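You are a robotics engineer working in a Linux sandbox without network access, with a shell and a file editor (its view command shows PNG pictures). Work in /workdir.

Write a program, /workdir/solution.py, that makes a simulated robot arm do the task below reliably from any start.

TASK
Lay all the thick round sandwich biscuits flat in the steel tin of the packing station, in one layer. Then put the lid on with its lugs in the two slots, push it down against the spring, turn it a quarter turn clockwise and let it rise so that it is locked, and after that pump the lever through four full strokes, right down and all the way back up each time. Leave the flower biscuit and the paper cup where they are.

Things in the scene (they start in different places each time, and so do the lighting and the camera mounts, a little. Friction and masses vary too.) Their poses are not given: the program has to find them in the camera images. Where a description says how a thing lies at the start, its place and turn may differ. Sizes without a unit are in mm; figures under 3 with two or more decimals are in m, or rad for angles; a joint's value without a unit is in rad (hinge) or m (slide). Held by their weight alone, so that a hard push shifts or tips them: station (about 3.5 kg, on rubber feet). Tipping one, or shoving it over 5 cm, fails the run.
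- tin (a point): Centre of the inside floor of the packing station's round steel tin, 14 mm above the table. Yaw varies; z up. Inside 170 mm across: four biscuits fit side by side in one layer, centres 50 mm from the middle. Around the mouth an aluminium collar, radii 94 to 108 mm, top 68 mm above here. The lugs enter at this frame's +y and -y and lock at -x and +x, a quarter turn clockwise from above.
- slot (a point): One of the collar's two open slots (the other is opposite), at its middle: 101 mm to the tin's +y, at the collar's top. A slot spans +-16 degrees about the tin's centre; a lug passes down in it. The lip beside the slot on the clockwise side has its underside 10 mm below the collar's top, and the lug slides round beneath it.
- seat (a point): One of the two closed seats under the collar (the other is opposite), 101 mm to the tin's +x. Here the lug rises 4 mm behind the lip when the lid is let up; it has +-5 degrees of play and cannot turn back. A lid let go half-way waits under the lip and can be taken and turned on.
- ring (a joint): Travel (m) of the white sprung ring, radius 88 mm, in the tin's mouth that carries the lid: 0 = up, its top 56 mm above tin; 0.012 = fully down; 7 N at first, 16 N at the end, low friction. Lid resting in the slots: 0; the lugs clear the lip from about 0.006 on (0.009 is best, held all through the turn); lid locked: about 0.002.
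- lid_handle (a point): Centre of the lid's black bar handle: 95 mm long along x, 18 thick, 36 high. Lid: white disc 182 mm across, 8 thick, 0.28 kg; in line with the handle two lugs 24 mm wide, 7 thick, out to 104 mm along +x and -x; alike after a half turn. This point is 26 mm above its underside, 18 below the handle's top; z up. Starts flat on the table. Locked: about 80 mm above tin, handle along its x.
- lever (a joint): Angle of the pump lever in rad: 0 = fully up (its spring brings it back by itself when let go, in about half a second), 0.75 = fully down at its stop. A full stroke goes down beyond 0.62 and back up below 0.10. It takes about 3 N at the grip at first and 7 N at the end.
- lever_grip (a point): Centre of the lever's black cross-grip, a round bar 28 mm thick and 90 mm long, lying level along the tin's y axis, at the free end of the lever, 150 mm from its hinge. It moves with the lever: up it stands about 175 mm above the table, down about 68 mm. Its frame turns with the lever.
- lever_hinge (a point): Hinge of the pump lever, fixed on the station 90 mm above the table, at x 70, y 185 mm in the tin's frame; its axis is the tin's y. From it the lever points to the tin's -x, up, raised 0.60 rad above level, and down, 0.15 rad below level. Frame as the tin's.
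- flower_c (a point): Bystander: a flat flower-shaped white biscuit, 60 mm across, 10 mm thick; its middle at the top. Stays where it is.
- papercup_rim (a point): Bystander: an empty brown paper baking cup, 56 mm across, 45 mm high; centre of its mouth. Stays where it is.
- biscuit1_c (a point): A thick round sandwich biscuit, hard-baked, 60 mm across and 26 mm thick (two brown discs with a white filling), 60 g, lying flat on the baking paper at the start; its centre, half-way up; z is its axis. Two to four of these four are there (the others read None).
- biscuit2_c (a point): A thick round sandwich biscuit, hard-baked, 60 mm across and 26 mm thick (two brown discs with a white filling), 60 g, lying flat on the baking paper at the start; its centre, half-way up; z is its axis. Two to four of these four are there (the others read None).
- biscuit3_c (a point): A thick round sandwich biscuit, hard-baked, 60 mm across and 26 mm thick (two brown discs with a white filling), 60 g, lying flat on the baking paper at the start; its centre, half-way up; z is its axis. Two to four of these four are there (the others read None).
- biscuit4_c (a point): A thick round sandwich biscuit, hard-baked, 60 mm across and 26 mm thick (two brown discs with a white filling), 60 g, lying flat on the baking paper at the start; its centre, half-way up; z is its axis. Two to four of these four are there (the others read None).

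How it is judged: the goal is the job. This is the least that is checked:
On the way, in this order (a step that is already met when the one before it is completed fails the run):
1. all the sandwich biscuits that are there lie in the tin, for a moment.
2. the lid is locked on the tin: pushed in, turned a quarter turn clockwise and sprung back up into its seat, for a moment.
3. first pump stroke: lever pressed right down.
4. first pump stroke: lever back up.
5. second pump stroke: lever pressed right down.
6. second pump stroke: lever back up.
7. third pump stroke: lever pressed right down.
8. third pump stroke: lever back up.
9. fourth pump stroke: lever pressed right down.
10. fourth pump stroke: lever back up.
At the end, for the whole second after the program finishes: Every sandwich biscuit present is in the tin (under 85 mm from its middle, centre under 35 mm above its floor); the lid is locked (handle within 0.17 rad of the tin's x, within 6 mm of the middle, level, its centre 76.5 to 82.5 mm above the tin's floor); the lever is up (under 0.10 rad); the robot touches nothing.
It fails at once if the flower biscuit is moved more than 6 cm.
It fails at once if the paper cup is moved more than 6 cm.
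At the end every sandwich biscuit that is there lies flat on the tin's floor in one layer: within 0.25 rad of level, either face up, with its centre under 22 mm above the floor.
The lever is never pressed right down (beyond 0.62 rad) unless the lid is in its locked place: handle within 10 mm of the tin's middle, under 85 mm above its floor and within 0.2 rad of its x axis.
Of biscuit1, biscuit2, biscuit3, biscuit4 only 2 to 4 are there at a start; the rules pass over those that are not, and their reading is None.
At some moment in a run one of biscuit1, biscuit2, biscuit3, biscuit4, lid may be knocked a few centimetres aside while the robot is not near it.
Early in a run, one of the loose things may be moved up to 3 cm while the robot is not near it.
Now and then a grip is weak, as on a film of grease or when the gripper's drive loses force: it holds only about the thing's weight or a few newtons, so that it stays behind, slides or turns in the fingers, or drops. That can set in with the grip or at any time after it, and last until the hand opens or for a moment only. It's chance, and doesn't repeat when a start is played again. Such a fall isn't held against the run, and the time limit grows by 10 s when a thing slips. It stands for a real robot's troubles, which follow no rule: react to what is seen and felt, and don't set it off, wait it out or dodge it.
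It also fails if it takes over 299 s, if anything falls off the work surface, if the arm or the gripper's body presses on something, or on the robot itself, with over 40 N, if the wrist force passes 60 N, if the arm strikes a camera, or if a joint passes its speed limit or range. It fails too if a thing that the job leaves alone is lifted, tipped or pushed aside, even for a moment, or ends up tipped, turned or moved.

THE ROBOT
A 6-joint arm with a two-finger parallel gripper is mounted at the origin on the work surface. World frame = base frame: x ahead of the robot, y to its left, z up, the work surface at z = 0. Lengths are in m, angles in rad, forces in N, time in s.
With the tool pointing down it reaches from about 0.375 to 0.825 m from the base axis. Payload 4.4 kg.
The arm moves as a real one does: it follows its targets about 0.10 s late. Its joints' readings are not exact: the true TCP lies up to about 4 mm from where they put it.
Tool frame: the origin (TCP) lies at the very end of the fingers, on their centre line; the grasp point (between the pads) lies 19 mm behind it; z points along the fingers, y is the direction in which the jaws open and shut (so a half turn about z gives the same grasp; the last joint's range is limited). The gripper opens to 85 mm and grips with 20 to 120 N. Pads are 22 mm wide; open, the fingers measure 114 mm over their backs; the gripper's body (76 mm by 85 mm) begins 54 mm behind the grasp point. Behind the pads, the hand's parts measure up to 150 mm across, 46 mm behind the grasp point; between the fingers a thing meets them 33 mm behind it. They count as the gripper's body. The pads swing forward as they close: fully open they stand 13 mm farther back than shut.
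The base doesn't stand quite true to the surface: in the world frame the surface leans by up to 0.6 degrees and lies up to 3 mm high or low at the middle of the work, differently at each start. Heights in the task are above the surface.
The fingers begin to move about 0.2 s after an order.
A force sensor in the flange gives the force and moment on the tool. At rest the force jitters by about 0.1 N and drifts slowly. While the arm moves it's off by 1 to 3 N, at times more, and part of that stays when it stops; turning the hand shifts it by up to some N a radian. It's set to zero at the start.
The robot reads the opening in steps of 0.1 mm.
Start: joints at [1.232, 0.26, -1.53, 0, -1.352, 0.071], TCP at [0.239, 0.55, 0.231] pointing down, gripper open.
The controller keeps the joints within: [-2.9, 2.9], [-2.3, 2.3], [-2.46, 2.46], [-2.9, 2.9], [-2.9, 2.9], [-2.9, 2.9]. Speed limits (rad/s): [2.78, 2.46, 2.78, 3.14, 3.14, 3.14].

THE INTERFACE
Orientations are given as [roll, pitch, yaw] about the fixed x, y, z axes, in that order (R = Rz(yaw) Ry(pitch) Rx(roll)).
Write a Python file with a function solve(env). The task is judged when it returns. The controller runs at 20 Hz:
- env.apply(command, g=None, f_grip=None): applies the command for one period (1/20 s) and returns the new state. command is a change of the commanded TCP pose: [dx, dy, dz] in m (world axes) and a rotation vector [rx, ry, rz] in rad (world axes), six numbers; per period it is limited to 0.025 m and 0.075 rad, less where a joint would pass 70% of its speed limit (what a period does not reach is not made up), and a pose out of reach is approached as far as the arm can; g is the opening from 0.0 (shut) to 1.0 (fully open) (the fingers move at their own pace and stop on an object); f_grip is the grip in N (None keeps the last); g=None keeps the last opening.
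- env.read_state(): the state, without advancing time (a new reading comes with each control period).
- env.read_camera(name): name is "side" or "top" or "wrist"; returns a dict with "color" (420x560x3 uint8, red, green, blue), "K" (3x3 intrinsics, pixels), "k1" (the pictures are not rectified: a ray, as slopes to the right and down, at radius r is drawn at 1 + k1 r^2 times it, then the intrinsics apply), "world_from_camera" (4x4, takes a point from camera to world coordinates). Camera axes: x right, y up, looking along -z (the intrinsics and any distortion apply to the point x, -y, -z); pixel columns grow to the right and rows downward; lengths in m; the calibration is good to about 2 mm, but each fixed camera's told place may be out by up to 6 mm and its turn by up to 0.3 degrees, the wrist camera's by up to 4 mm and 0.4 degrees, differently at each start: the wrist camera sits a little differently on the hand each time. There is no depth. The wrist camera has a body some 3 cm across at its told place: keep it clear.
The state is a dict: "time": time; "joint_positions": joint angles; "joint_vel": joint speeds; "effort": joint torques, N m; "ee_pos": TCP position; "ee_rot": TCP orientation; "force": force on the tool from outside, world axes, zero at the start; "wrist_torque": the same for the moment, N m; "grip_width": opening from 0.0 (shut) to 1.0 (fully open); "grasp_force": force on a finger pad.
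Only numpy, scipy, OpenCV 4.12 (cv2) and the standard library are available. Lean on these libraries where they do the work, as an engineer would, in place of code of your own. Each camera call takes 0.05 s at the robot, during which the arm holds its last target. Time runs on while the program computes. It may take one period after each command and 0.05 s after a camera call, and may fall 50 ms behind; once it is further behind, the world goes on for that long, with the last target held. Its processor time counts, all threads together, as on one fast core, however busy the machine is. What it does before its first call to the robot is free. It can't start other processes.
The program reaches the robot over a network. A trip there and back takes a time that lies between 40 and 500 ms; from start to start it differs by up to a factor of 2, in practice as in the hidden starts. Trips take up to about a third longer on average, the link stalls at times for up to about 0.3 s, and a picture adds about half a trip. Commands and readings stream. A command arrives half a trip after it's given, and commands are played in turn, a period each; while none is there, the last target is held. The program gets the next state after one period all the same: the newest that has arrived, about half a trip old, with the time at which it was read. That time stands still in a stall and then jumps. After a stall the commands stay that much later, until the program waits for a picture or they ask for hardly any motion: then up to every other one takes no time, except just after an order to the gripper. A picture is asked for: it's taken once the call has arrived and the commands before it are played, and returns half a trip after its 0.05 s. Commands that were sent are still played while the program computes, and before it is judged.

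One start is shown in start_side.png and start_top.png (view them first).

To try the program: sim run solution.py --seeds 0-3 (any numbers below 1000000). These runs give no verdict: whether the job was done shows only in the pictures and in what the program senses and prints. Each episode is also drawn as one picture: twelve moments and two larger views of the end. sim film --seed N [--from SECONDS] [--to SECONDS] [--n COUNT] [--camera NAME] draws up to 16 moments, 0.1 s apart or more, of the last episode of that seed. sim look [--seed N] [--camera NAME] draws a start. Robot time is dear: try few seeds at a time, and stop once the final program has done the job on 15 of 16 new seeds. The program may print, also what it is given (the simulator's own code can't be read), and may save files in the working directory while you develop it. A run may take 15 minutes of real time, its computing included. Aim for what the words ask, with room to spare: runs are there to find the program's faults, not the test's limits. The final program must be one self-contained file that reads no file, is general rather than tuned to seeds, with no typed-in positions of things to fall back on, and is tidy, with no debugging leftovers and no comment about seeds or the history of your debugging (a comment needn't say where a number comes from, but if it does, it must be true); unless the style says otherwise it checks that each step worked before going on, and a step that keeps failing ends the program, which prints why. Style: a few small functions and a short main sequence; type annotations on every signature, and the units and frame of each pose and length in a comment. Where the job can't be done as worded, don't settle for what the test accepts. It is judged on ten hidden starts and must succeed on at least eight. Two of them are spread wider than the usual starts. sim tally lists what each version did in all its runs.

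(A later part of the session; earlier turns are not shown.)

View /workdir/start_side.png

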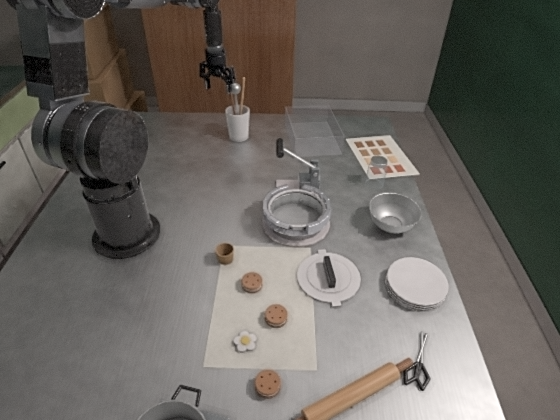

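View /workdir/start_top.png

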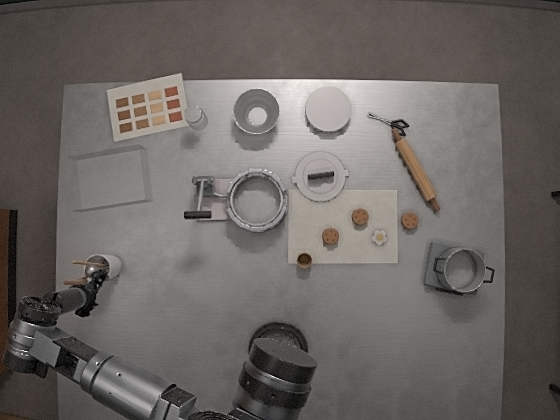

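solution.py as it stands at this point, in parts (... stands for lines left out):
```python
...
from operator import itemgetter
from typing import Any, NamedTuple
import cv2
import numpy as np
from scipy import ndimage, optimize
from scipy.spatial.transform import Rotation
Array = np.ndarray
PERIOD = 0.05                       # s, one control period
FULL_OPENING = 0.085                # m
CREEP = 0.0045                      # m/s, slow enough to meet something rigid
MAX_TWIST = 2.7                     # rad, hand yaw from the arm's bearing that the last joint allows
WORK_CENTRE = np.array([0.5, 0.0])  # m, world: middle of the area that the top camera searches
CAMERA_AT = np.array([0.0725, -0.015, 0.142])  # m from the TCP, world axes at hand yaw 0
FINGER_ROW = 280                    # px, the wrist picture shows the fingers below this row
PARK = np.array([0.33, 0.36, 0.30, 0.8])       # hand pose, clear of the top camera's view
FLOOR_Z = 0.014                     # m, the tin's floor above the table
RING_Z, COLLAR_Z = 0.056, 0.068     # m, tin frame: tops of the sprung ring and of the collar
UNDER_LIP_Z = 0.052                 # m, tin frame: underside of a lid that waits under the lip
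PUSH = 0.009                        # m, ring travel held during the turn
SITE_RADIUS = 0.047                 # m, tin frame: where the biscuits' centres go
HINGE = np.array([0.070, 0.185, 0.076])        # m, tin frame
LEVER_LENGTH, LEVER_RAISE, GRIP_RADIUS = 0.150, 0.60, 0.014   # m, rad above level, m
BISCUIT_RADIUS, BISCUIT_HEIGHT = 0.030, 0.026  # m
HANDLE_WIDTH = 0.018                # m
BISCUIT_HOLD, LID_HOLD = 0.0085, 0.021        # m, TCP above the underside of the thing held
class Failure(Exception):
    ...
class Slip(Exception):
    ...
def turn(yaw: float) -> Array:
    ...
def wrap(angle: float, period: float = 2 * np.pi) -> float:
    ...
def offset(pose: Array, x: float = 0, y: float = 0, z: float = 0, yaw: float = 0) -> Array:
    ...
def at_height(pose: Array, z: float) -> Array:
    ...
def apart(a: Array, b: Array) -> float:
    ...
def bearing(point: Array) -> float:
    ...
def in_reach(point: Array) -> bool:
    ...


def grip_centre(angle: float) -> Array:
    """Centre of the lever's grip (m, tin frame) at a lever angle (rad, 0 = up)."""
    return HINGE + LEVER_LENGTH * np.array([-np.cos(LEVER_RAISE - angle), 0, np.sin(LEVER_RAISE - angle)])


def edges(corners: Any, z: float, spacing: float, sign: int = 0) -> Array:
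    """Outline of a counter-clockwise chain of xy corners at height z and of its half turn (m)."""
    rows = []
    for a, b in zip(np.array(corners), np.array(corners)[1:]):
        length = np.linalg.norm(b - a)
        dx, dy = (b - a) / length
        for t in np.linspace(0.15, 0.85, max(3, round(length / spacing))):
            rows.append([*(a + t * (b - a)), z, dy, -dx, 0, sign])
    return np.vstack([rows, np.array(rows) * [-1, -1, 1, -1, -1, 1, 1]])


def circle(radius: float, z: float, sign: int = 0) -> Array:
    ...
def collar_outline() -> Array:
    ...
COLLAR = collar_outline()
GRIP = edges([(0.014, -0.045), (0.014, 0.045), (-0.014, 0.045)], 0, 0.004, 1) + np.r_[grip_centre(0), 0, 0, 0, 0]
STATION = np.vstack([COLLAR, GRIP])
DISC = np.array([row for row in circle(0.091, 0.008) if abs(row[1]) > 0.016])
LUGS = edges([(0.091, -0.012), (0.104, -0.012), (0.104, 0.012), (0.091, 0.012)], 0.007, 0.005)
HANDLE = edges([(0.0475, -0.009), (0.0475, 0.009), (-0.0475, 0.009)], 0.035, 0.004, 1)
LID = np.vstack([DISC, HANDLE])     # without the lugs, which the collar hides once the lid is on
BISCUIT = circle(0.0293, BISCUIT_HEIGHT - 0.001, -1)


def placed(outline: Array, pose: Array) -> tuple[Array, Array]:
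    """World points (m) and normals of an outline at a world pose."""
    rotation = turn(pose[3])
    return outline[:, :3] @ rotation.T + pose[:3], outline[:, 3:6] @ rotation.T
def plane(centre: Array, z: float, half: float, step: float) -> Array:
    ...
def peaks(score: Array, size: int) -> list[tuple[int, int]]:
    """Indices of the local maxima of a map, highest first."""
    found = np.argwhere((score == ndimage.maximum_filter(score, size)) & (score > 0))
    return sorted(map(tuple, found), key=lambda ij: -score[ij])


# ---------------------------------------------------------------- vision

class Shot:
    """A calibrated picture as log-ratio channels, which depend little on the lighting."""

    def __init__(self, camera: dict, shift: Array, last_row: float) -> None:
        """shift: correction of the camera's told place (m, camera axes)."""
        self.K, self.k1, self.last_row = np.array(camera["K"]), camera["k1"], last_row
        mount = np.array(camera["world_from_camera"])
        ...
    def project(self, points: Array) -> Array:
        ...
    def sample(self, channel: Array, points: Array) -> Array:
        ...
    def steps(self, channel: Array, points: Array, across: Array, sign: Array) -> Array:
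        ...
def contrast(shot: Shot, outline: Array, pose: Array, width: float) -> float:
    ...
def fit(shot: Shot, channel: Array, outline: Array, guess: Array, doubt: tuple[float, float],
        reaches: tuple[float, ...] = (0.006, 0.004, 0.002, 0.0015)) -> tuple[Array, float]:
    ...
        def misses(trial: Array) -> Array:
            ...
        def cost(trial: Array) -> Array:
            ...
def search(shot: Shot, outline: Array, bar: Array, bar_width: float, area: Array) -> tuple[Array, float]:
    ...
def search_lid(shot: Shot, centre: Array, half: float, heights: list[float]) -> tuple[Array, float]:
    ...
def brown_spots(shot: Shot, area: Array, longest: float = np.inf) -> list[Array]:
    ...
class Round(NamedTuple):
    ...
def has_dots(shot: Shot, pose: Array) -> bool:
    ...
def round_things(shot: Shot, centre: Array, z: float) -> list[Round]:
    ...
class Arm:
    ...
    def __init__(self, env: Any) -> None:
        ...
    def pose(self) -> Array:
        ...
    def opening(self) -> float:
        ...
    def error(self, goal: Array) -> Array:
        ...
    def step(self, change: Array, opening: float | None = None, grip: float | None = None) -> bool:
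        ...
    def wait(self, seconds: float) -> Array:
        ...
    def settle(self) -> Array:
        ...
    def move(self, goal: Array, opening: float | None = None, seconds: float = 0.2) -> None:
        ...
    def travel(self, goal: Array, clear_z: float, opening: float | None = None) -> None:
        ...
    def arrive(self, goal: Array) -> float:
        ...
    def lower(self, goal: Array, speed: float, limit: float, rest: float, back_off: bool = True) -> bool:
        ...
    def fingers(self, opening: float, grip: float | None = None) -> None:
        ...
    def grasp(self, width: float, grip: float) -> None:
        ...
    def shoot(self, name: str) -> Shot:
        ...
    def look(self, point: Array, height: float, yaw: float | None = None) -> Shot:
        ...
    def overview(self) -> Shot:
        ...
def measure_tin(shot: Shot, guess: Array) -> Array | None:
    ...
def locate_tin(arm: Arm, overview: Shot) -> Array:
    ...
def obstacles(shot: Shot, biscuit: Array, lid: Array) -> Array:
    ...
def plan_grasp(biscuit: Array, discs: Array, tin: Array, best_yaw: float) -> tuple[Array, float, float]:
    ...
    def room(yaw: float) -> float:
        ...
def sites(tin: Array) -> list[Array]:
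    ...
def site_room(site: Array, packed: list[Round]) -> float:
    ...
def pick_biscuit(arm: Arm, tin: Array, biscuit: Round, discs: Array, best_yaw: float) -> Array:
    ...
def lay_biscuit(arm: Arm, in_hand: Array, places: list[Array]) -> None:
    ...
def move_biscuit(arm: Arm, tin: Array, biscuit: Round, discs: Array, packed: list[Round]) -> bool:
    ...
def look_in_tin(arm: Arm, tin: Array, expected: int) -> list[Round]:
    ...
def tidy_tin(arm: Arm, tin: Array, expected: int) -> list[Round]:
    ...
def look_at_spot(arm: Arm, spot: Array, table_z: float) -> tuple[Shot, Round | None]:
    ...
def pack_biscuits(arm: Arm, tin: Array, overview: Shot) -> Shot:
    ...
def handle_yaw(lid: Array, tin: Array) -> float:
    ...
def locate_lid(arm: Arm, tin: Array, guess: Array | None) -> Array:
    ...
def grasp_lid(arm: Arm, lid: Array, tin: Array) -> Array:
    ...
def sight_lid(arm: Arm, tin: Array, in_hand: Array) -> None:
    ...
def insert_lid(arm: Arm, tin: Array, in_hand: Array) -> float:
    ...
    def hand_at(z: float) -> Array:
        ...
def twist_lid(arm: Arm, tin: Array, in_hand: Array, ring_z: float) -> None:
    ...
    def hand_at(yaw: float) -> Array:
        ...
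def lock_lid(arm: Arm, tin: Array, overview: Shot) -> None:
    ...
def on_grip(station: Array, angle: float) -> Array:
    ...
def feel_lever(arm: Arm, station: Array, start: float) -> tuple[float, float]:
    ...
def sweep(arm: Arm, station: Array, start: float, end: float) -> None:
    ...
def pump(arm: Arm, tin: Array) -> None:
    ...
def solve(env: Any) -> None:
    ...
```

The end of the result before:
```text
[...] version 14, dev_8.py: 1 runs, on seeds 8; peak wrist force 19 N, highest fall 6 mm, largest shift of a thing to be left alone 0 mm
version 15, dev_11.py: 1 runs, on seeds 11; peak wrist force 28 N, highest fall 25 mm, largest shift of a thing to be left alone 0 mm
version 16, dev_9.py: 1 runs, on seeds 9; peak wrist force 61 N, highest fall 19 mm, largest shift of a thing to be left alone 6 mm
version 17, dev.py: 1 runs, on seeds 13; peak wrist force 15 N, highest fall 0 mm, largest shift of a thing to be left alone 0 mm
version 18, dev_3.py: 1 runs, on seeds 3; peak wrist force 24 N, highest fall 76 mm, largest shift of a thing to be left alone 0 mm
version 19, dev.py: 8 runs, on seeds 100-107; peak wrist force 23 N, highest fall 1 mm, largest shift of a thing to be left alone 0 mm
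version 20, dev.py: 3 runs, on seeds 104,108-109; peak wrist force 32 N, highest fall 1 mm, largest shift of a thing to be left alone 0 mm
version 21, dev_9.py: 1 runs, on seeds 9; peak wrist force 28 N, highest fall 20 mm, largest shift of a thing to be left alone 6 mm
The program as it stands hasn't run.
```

```bash
cd /workdir && sed -n 290,520p solution.py; cat wrap.txt
```

```text

def round_things(shot: Shot, centre: Array, z: float) -> list[Round]:
    """The round brown things about a world point, on a surface at world height z (m)."""
    things = []
    for spot in brown_spots(shot, plane(centre, z + BISCUIT_HEIGHT, 0.17, 0.0015)):
        fits = [(np.r_[spot[:2], z, 0], 0.2)]
        for rise in (0, BISCUIT_HEIGHT, COLLAR_Z):      # it may lie on another or on the collar
            guess = np.r_[spot + (shot.eye - spot) * rise / (shot.eye - spot)[2] - [0, 0, BISCUIT_HEIGHT], 0]
            points, normals = placed(BISCUIT, guess)
            side_hidden = ((shot.eye - points) * normals).sum(1) < 0.004
            fits.append(fit(shot, shot.tint, BISCUIT[side_hidden], guess, (0.03, 1e-4)))
            if fits[-1][1] > 0.9:
                break
        pose, share = max(fits, key=itemgetter(1))
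        things.append(Round(pose, share > 0.6, share > 0.6 and has_dots(shot, pose)))
    return things


# ---------------------------------------------------------------- the arm

class Arm:
    """Streams straight moves of the hand and keeps track of its commanded world pose."""

    def __init__(self, env: Any) -> None:
        self.env, self.state = env, env.read_state()
        self.target = self.pose
        self.held = 0.0             # m, width of the thing in hand, 0 if none
        self.shift = np.zeros(3)    # m, camera axes: correction of the wrist camera's told place

    @property
    def pose(self) -> Array:
        """The hand's measured world pose."""
        return np.r_[self.state["ee_pos"], self.state["ee_rot"][2]]

    @property
    def opening(self) -> float:
        """Gap between the pads (m)."""
        return self.state["grip_width"] * FULL_OPENING

    def error(self, goal: Array) -> Array:
        """What the hand lacks to a world pose."""
        return np.r_[goal[:3] - self.pose[:3], wrap(goal[3] - self.pose[3])]

    def step(self, change: Array, opening: float | None = None, grip: float | None = None) -> bool:
        """Change the commanded pose for one period; True if a new reading came."""
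        before = self.state["time"]
        g = None if opening is None else opening / FULL_OPENING
        self.state = self.env.apply(np.r_[change[:3], 0, 0, change[3]], g, grip)
        self.target = self.target + change
        if self.held and abs(self.opening / self.held - 1) > 0.17:
            self.held = 0.0
            raise Slip("the grip is lost")
        return self.state["time"] > before

    def wait(self, seconds: float) -> Array:
        """Hold still; returns the last readings' mean [force x, y, z (N), moment z (N m)], world axes."""
        loads = []
        while len(loads) < round(seconds / PERIOD):
            if self.step(np.zeros(4)):
                loads.append(np.r_[self.state["force"], self.state["wrist_torque"][2]])
        return np.mean(loads[-3:], 0)

    def settle(self) -> Array:
        """Wait until the arm has come to rest; returns the load as wait() does."""
        load = self.wait(0.4)
        for _ in range(10):
            if np.abs(self.state["joint_vel"]).max() < 0.012:
                break
            load = self.wait(0.1)
        return load

    def move(self, goal: Array, opening: float | None = None, seconds: float = 0.2) -> None:
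        """Move through free space to a world pose in no less than `seconds`, meanwhile setting the opening (m)."""
        change = goal - self.target
        if np.abs(change).max() < 1e-6 and opening is None:
            return
        length, angle = np.linalg.norm(change[:3]), abs(change[3])
        seconds = max(seconds, length / 0.19, angle / 0.7, angle + length / 0.38, np.sqrt(length / 0.15))
        t = np.linspace(0, 1, int(seconds / PERIOD) + 1)
        for part in np.diff(t ** 3 * (10 - 15 * t + 6 * t * t)):
            self.step(part * change, opening)
            opening = None

    def travel(self, goal: Array, clear_z: float, opening: float | None = None) -> None:
        """Rise to the world height clear_z (m) if lower, then move to a world pose at least as high."""
        if self.target[2] < clear_z - 0.005:
            self.move(at_height(self.target, clear_z))
        self.move(goal, opening)

    def arrive(self, goal: Array) -> float:
        """Come down gently onto a world pose, so that joint friction leaves no error; returns the idle force z (N)."""
        for _ in range(3):
            self.move(offset(goal, z=0.016))
            self.move(goal, seconds=1.2)
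            rest = self.settle()[2]
            if np.abs(self.error(goal)[:3]).max() < 0.003:
                return rest
            self.target = goal - self.error(goal)       # the controller has cut a command short
        raise Failure(f"the hand does not reach {np.round(goal, 3)}")

    def lower(self, goal: Array, speed: float, limit: float, rest: float, back_off: bool = True) -> bool:
        """Go straight to a lower world pose at speed (m/s).

        If the upward force exceeds its idle value `rest` by limit (N), back off and return False.
        """
        waited, fresh = 0, True
        while waited < 8:
            previous = self.state["force"][2]
            change = goal - self.target
            left = np.linalg.norm(change[:3])
            stride = min(speed, np.sqrt(0.05 * left)) * PERIOD * fresh     # nothing is sent blind in a stall
            fresh = self.step(change * min(1, stride / max(left, 1e-9)))
            waited += fresh and left < 1e-6
            if (self.state["force"][2] + previous) / 2 - rest > limit:
                if back_off:
                    self.step(np.array([0, 0, max(self.pose[2] - self.target[2], 0) + 0.004, 0]))
                return False
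        return True

    def fingers(self, opening: float, grip: float | None = None) -> None:
        """Set the opening (m) and grip (N) and wait for the fingers."""
        self.held = 0.0
        self.step(np.zeros(4), opening, grip)
        self.wait(0.5)
        for _ in range(12):
            before = self.opening
            self.wait(0.15)
            if abs(self.opening - before) < 0.0003:
                break

    def grasp(self, width: float, grip: float) -> None:
        """Close on a thing of this width (m) with a grip (N); from now on its loss raises Slip."""
        self.fingers(0, grip)
        self.held = width
        self.step(np.zeros(4))

    def shoot(self, name: str) -> Shot:
        """Take a picture."""
        camera = self.env.read_camera(name)
        self.state = self.env.read_state()
        return Shot(camera, self.shift, FINGER_ROW) if name == "wrist" else Shot(camera, np.zeros(3), np.inf)

    def look(self, point: Array, height: float, yaw: float | None = None) -> Shot:
        """Wrist picture of a world point from `height` (m) above it, by default with the hand side-on to the base."""
        yaw = bearing(point) + np.pi / 2 if yaw is None else yaw
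        goal = offset(offset(np.r_[point[:3], yaw], x=0.1 * height, z=height), *-CAMERA_AT)
        self.travel(goal, min(goal[2], 0.15), FULL_OPENING)
        self.settle()
        return self.shoot("wrist")

    def overview(self) -> Shot:
        """Top picture with the arm out of the way."""
        self.travel(PARK, 0.25)
        return self.shoot("top")


# ---------------------------------------------------------------- finding the station

def measure_tin(shot: Shot, guess: Array) -> Array | None:
    """World pose of the tin in a wrist picture, from a guess within 25 mm; None if the collar is not seen."""
    shifts = np.arange(-0.027, 0.028, 0.003)
    trials = [guess + [x, y, 0, 0] for x in shifts for y in shifts]
    guess = max(trials, key=lambda trial: contrast(shot, COLLAR, trial, 0.0025))
    trials = [guess + [0, 0, 0, yaw] for yaw in np.arange(-0.16, 0.17, 0.02)]
    guess = max(trials, key=lambda trial: contrast(shot, COLLAR, trial, 0.0015))
    pose, share = fit(shot, shot.gray, COLLAR, guess, (0.01, 1), (0.003, 0.002, 0.0015))
    return pose if share > 0.6 else None


def locate_tin(arm: Arm, overview: Shot) -> Array:
    """World pose of the tin. Two views a half turn apart also give the wrist camera's offset."""
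    bar = np.r_[grip_centre(0), np.pi / 2]
    tin, score = search(overview, STATION, bar, 2 * GRIP_RADIUS, plane(WORK_CENTRE, FLOOR_Z + bar[2], 0.54, 0.003))
    if score < 0.3:
        raise Failure("the top camera does not find the station")
    arm.move(offset(arm.target, z=0.08))
    views = []
    for yaw in (np.pi / 2, -np.pi / 2):
        shot = arm.look(offset(tin, z=COLLAR_Z), 0.365, yaw)
        tin = measure_tin(shot, tin)
        if tin is None:
            raise Failure("the wrist camera does not find the tin's collar")
        views.append(tin)
    arm.shift = shot.axes.T @ np.r_[(views[0] - views[1])[:2] / 2, 0]
    return np.mean(views, 0)


# ---------------------------------------------------------------- the biscuits

def obstacles(shot: Shot, biscuit: Array, lid: Array) -> Array:
    """Discs [x, y, radius] (m, world) that cover what lies about a biscuit's world pose."""
    points = plane(biscuit, biscuit[2] + BISCUIT_HEIGHT, 0.10, 0.003).reshape(-1, 3)
    points = points[np.linalg.norm(points[:, :2] - biscuit[:2], axis=1) > BISCUIT_RADIUS + 0.005]
    brown, yellow = shot.sample(shot.brown, points), shot.sample(shot.yellow, points)
    radius = np.where(yellow > 0.72 * brown, 0.022, 0.002)      # petals surround the flower's yellow middle
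    return np.vstack([np.c_[points[:, :2], radius][brown > 0.25], [*lid[:2], 0.091]])


def plan_grasp(biscuit: Array, discs: Array, tin: Array, best_yaw: float) -> tuple[Array, float, float]:
    """The hand's world pose and opening (m) that leave it most room about a biscuit, and that room (m)."""
    inside = apart(biscuit, tin) < 0.085 and biscuit[2] < tin[2] + 0.035
    opening = 0.070 if inside else 0.078
    hand = offset(biscuit, z=BISCUIT_HOLD)
    if inside:
        hand[:2] = tin[:2] + (hand - tin)[:2] * SITE_RADIUS / max(SITE_RADIUS, apart(hand, tin))
    signs = np.array([[1, 1], [1, -1], [-1, 1], [-1, -1]])
    pads = np.vstack([signs * [x, opening / 2 + y] for x in (0, 0.011) for y in (0, 0.012)])
    knuckles = signs * [0.014, opening / 2 + 0.032]
    knuckles = knuckles if inside else np.vstack([knuckles, signs * [0.038, 0.043]])   # outside, the body is low too

    def room(yaw: float) -> float:
        low, high = (hand[:2] + part @ turn(yaw)[:2, :2].T for part in (pads, knuckles))
        things = (np.linalg.norm(low[:, None] - discs[:, :2], axis=2) - discs[:, 2]).min(initial=1)
        radii = np.linalg.norm(high - tin[:2], axis=1)
        collar = 0.094 - radii.max() if inside else radii.min() - 0.110
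        return min(things, 3 * collar if biscuit[2] < tin[2] + 0.02 else 1, 0.025)

    yaws = tin[3] + np.radians(np.arange(-110, 70, 5))      # these keep the wrist camera off the lever
    yaws = yaws[np.abs(yaws - bearing(hand)) < MAX_TWIST]
    hand[3] = max(yaws, key=lambda yaw: room(yaw) - 0.001 * abs(yaw - best_yaw))
    return hand, opening, room(hand[3])


def sites(tin: Array) -> list[Array]:
    """World poses of the four places on the tin's floor; the yaw is the hand's, jaws along the wall."""
    d = SITE_RADIUS / np.sqrt(2)
    return [offset(tin, x * d, y * d, 0, x * y * np.pi / 4) for x, y in ((1, 1), (-1, 1), (1, -1), (-1, -1))]


def site_room(site: Array, packed: list[Round]) -> float:
    """Gap (m) that a biscuit at a site would leave to the nearest one in the tin."""

import pickle as _p, os as _os
_solve=solve
class _Env:
    def __init__(s,e): s.e=e; s.log=[]; s.pics=[]; s.cmd=np.zeros(6); s.g=1
    def read_state(s): return s.e.read_state()
    def apply(s,c,g=None,f=None):
        c,g,f=_fault(s,c,g,f)
        st=s.e.apply(c,g,f); s.cmd=s.cmd+c; s.g=s.g if g is None else g
        s.log.append(np.r_[st['time'],s.cmd[[0,1,2,5]],st['ee_pos'],st['ee_rot'],st['force'],st['wrist_torque'],st['grip_width'],st['grasp_force'],s.g]); return st
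    def read_camera(s,n):
        c=s.e.read_camera(n); d=dict(c); d['name']=n; d['state']=s.e.read_state(); s.pics.append(d); return c
def _fault(s,c,g,f): return c,g,f
def solve(env):
    e=_Env(env)
    try: _solve(e)
    finally:
        k=int(abs(np.sum(e.pics[0]['world_from_camera']))*1e6)%10000; print('rec',k)
        _p.dump(dict(log=np.array(e.log),pics=e.pics),open(f'data/r_{k}.pkl','wb'))
```

```bash
cd /workdir && python3 - <<'E'
s=open('solution.py').read()
for a,b in [
('"""A calibrated picture as log-ratio channels, which depend little on the lighting."""','"""A calibrated picture as brightness and colour channels whose edges depend little on the lighting."""'),
('def edges(corners: Any, z','def edges(corners: Array | list[tuple[float, float]], z'),
('BISCUIT = circle(0.0293, BISCUIT_HEIGHT - 0.001, -1)','BISCUIT = circle(0.0293, BISCUIT_HEIGHT - 0.001, -1)    # the rim of its top face'),
('    count = 0\n','    count = 0                        # biscuits taken in the first round\n'),
]:
    assert a in s,a
    s=s.replace(a,b)
open('solution.py','w').write(s)
E
awk 'length>120' solution.py; time sim run solution.py --seeds 200-207
```

```text
seed 200: ran (190.97 s, 2.22 s of it while the program computed)
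  peaks (forces smoothed over 0.04 s; joint_speed as a share of its limit): {'wrist_N': 25.85, 'joint_speed': 0.59}
  printed:
    4 biscuits lie flat in the tin
    lid locked, 1.7 mm and 0.017 rad from its place
    four strokes pumped, the lever is up
seed 201: ran (191.63 s, 2.07 s of it while the program computed)
  peaks (forces smoothed over 0.04 s; joint_speed as a share of its limit): {'wrist_N': 20.78, 'joint_speed': 0.57}
  printed:
    4 biscuits lie flat in the tin
    lid locked, 1.0 mm and 0.009 rad from its place
    four strokes pumped, the lever is up
seed 202: ran (167.91 s, 2.1 s of it while the program computed)
  peaks (forces smoothed over 0.04 s; joint_speed as a share of its limit): {'wrist_N': 19.03, 'joint_speed': 0.56}
  printed:
    3 biscuits lie flat in the tin
    lid locked, 0.7 mm and 0.025 rad from its place
    four strokes pumped, the lever is up
seed 203: ran (197.27 s, 1.98 s of it while the program computed)
  peaks (forces smoothed over 0.04 s; joint_speed as a share of its limit): {'wrist_N': 17.2, 'joint_speed': 0.59}
  printed:
    4 biscuits lie flat in the tin
    lid locked, 0.9 mm and 0.018 rad from its place
    four strokes pumped, the lever is up
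seed 204: ran (142.47 s, 2.12 s of it while the program computed)
  peaks (forces smoothed over 0.04 s; joint_speed as a share of its limit): {'wrist_N': 20.24, 'joint_speed': 0.55}
  printed:
    2 biscuits lie flat in the tin
    lid locked, 0.9 mm and 0.017 rad from its place
    four strokes pumped, the lever is up
seed 205: ran (205.69 s, 2.1 s of it while the program computed)
  peaks (forces smoothed over 0.04 s; joint_speed as a share of its limit): {'wrist_N': 19.14, 'joint_speed': 0.56}
  printed:
    biscuit: the grip is lost
    4 biscuits lie flat in the tin
    lid locked, 0.7 mm and 0.002 rad from its place
    four strokes pumped, the lever is up
seed 206: ran (222.97 s, 3.25 s of it while the program computed)
  peaks (forces smoothed over 0.04 s; joint_speed as a share of its limit): {'wrist_N': 18.96, 'joint_speed': 0.55}
  printed:
    4 biscuits lie flat in the tin
    lid: the grip is lost
    lid: it jams
    lid locked, 0.6 mm and 0.013 rad from its place
    four strokes pumped, the lever is up
seed 207: ran (290.82 s, 3.13 s of it while the program computed)
  peaks (forces smoothed over 0.04 s; joint_speed as a share of its limit): {'wrist_N': 20.14, 'joint_speed': 0.58}
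  printed:
    laying a biscuit in the tin again
    that place is taken
    that place is taken
    laying a biscuit in the tin again
    that place is taken
    laying a biscuit in the tin again
    laying a biscuit in the tin again
    3 biscuits lie flat in the tin
    lid: it touches down too high
    lid: it touches down too high
    lid locked, 0.9 mm and 0.006 rad from its place
    four strokes pumped, the lever is up
seed 200 drawn, picture: /workdir/pics/film_43_200.png
seed 201 drawn, picture: /workdir/pics/film_43_201.png
seed 202 drawn, picture: /workdir/pics/film_43_202.png
seed 203 drawn, picture: /workdir/pics/film_43_203.png
seed 204 drawn, picture: /workdir/pics/film_43_204.png
seed 205 drawn, picture: /workdir/pics/film_43_205.png
seed 206 drawn, picture: /workdir/pics/film_43_206.png
seed 207 drawn, picture: /workdir/pics/film_43_207.png
8 run

real	10m6.238s
user	0m0.040s
sys	0m0.012s
```

View /workdir/pics/film_43_207.png

View /workdir/pics/film_43_206.png

```bash
cd /workdir && sim tally | tail -4
```

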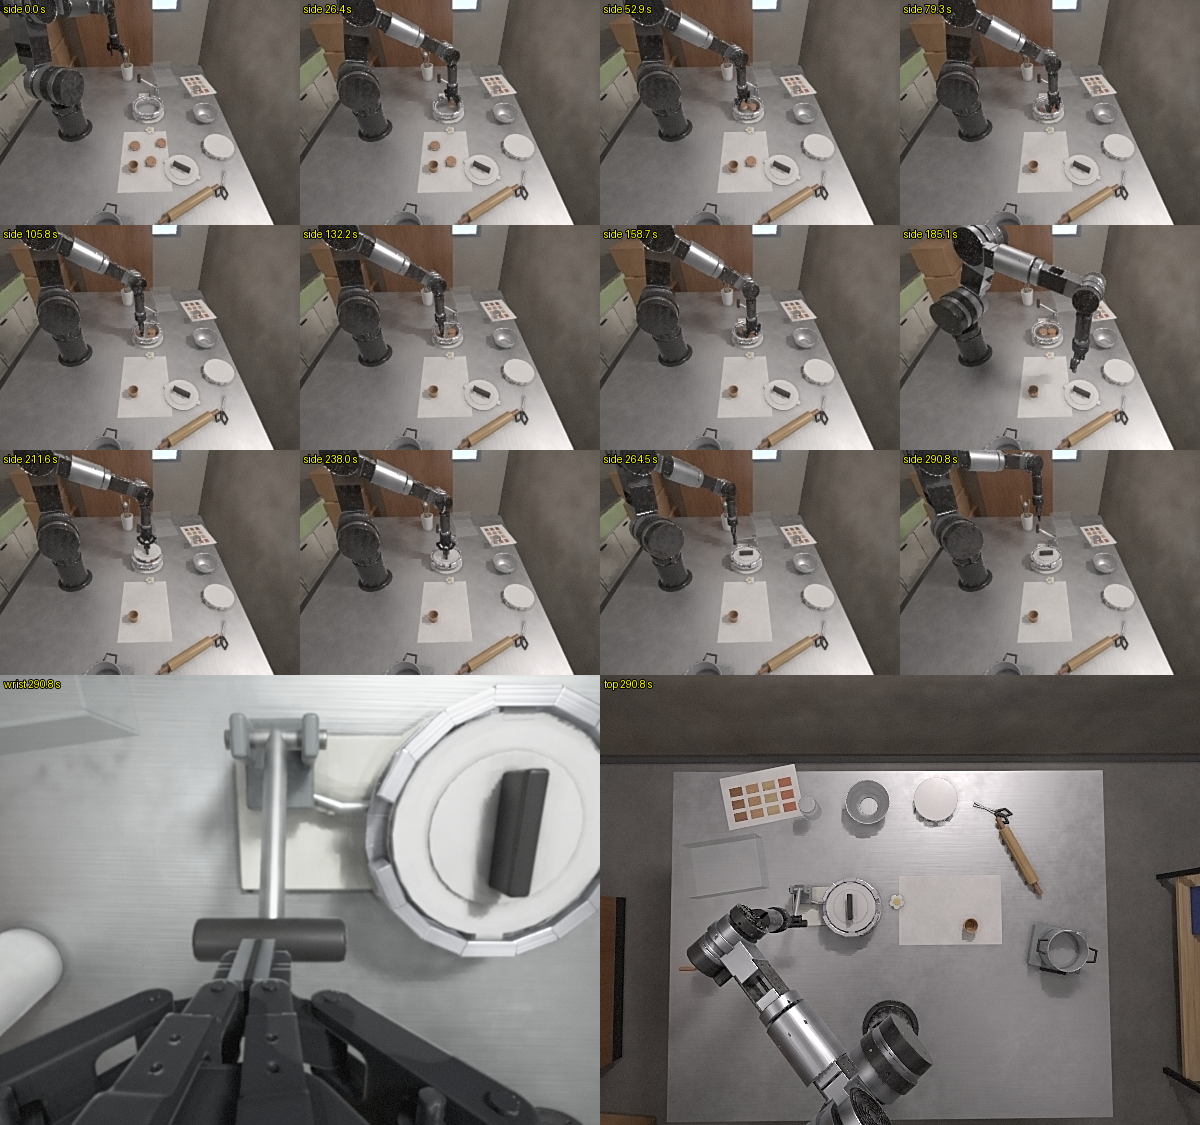

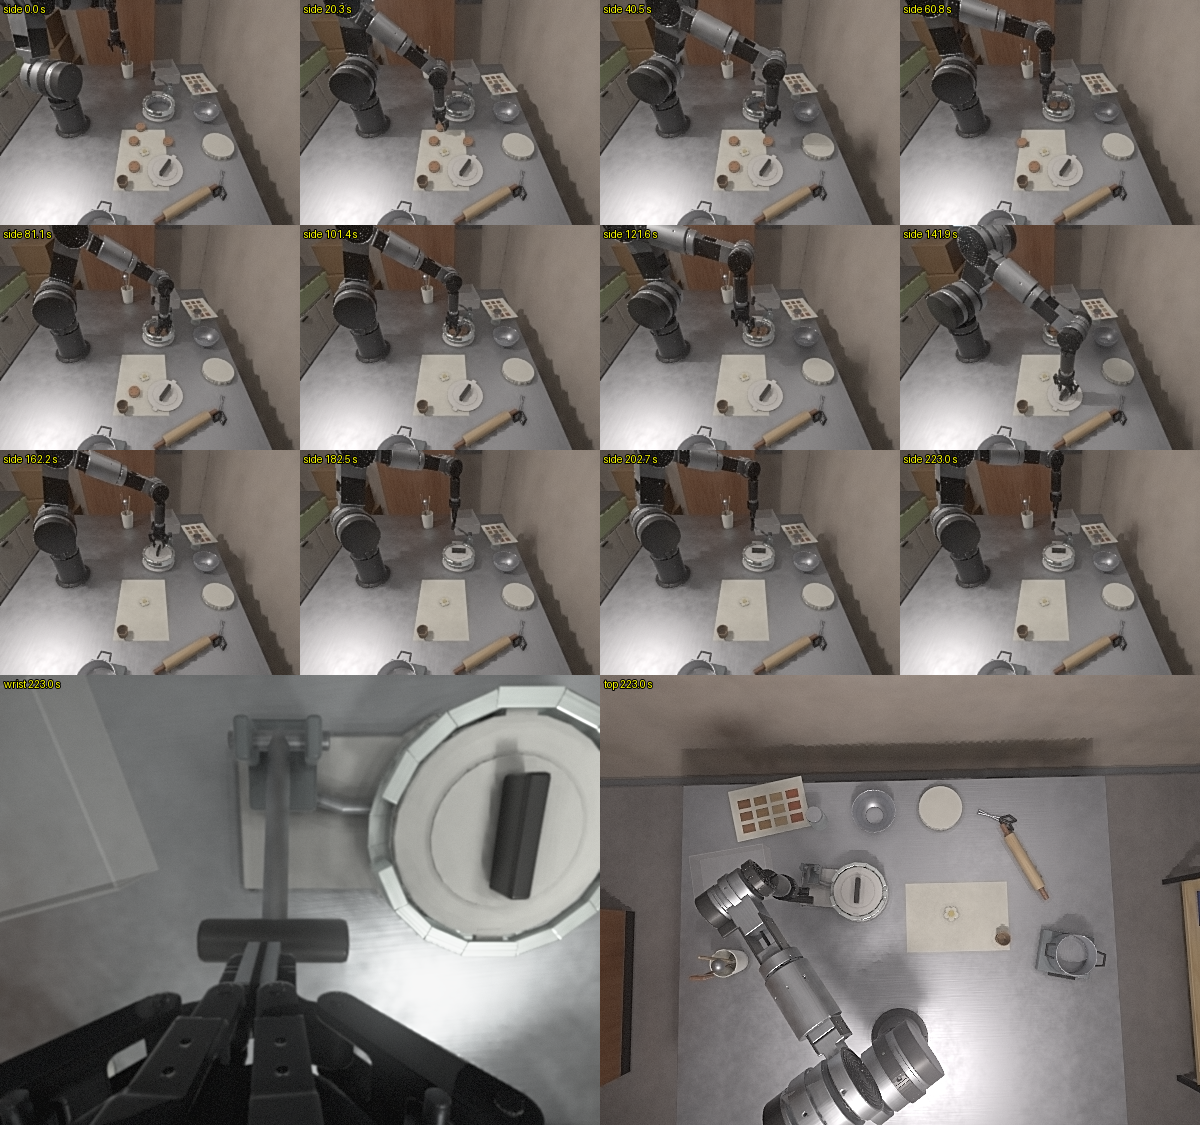

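```text
version 19, dev.py: 8 runs, on seeds 100-107; peak wrist force 23 N, highest fall 1 mm, largest shift of a thing to be left alone 0 mm
version 20, dev.py: 3 runs, on seeds 104,108-109; peak wrist force 32 N, highest fall 1 mm, largest shift of a thing to be left alone 0 mm
version 21, dev_9.py: 1 runs, on seeds 9; peak wrist force 28 N, highest fall 20 mm, largest shift of a thing to be left alone 6 mm
version 22, solution.py as it stands: 8 runs, on seeds 200-207; peak wrist force 26 N, highest fall 57 mm, largest shift of a thing to be left alone 14 mm
```

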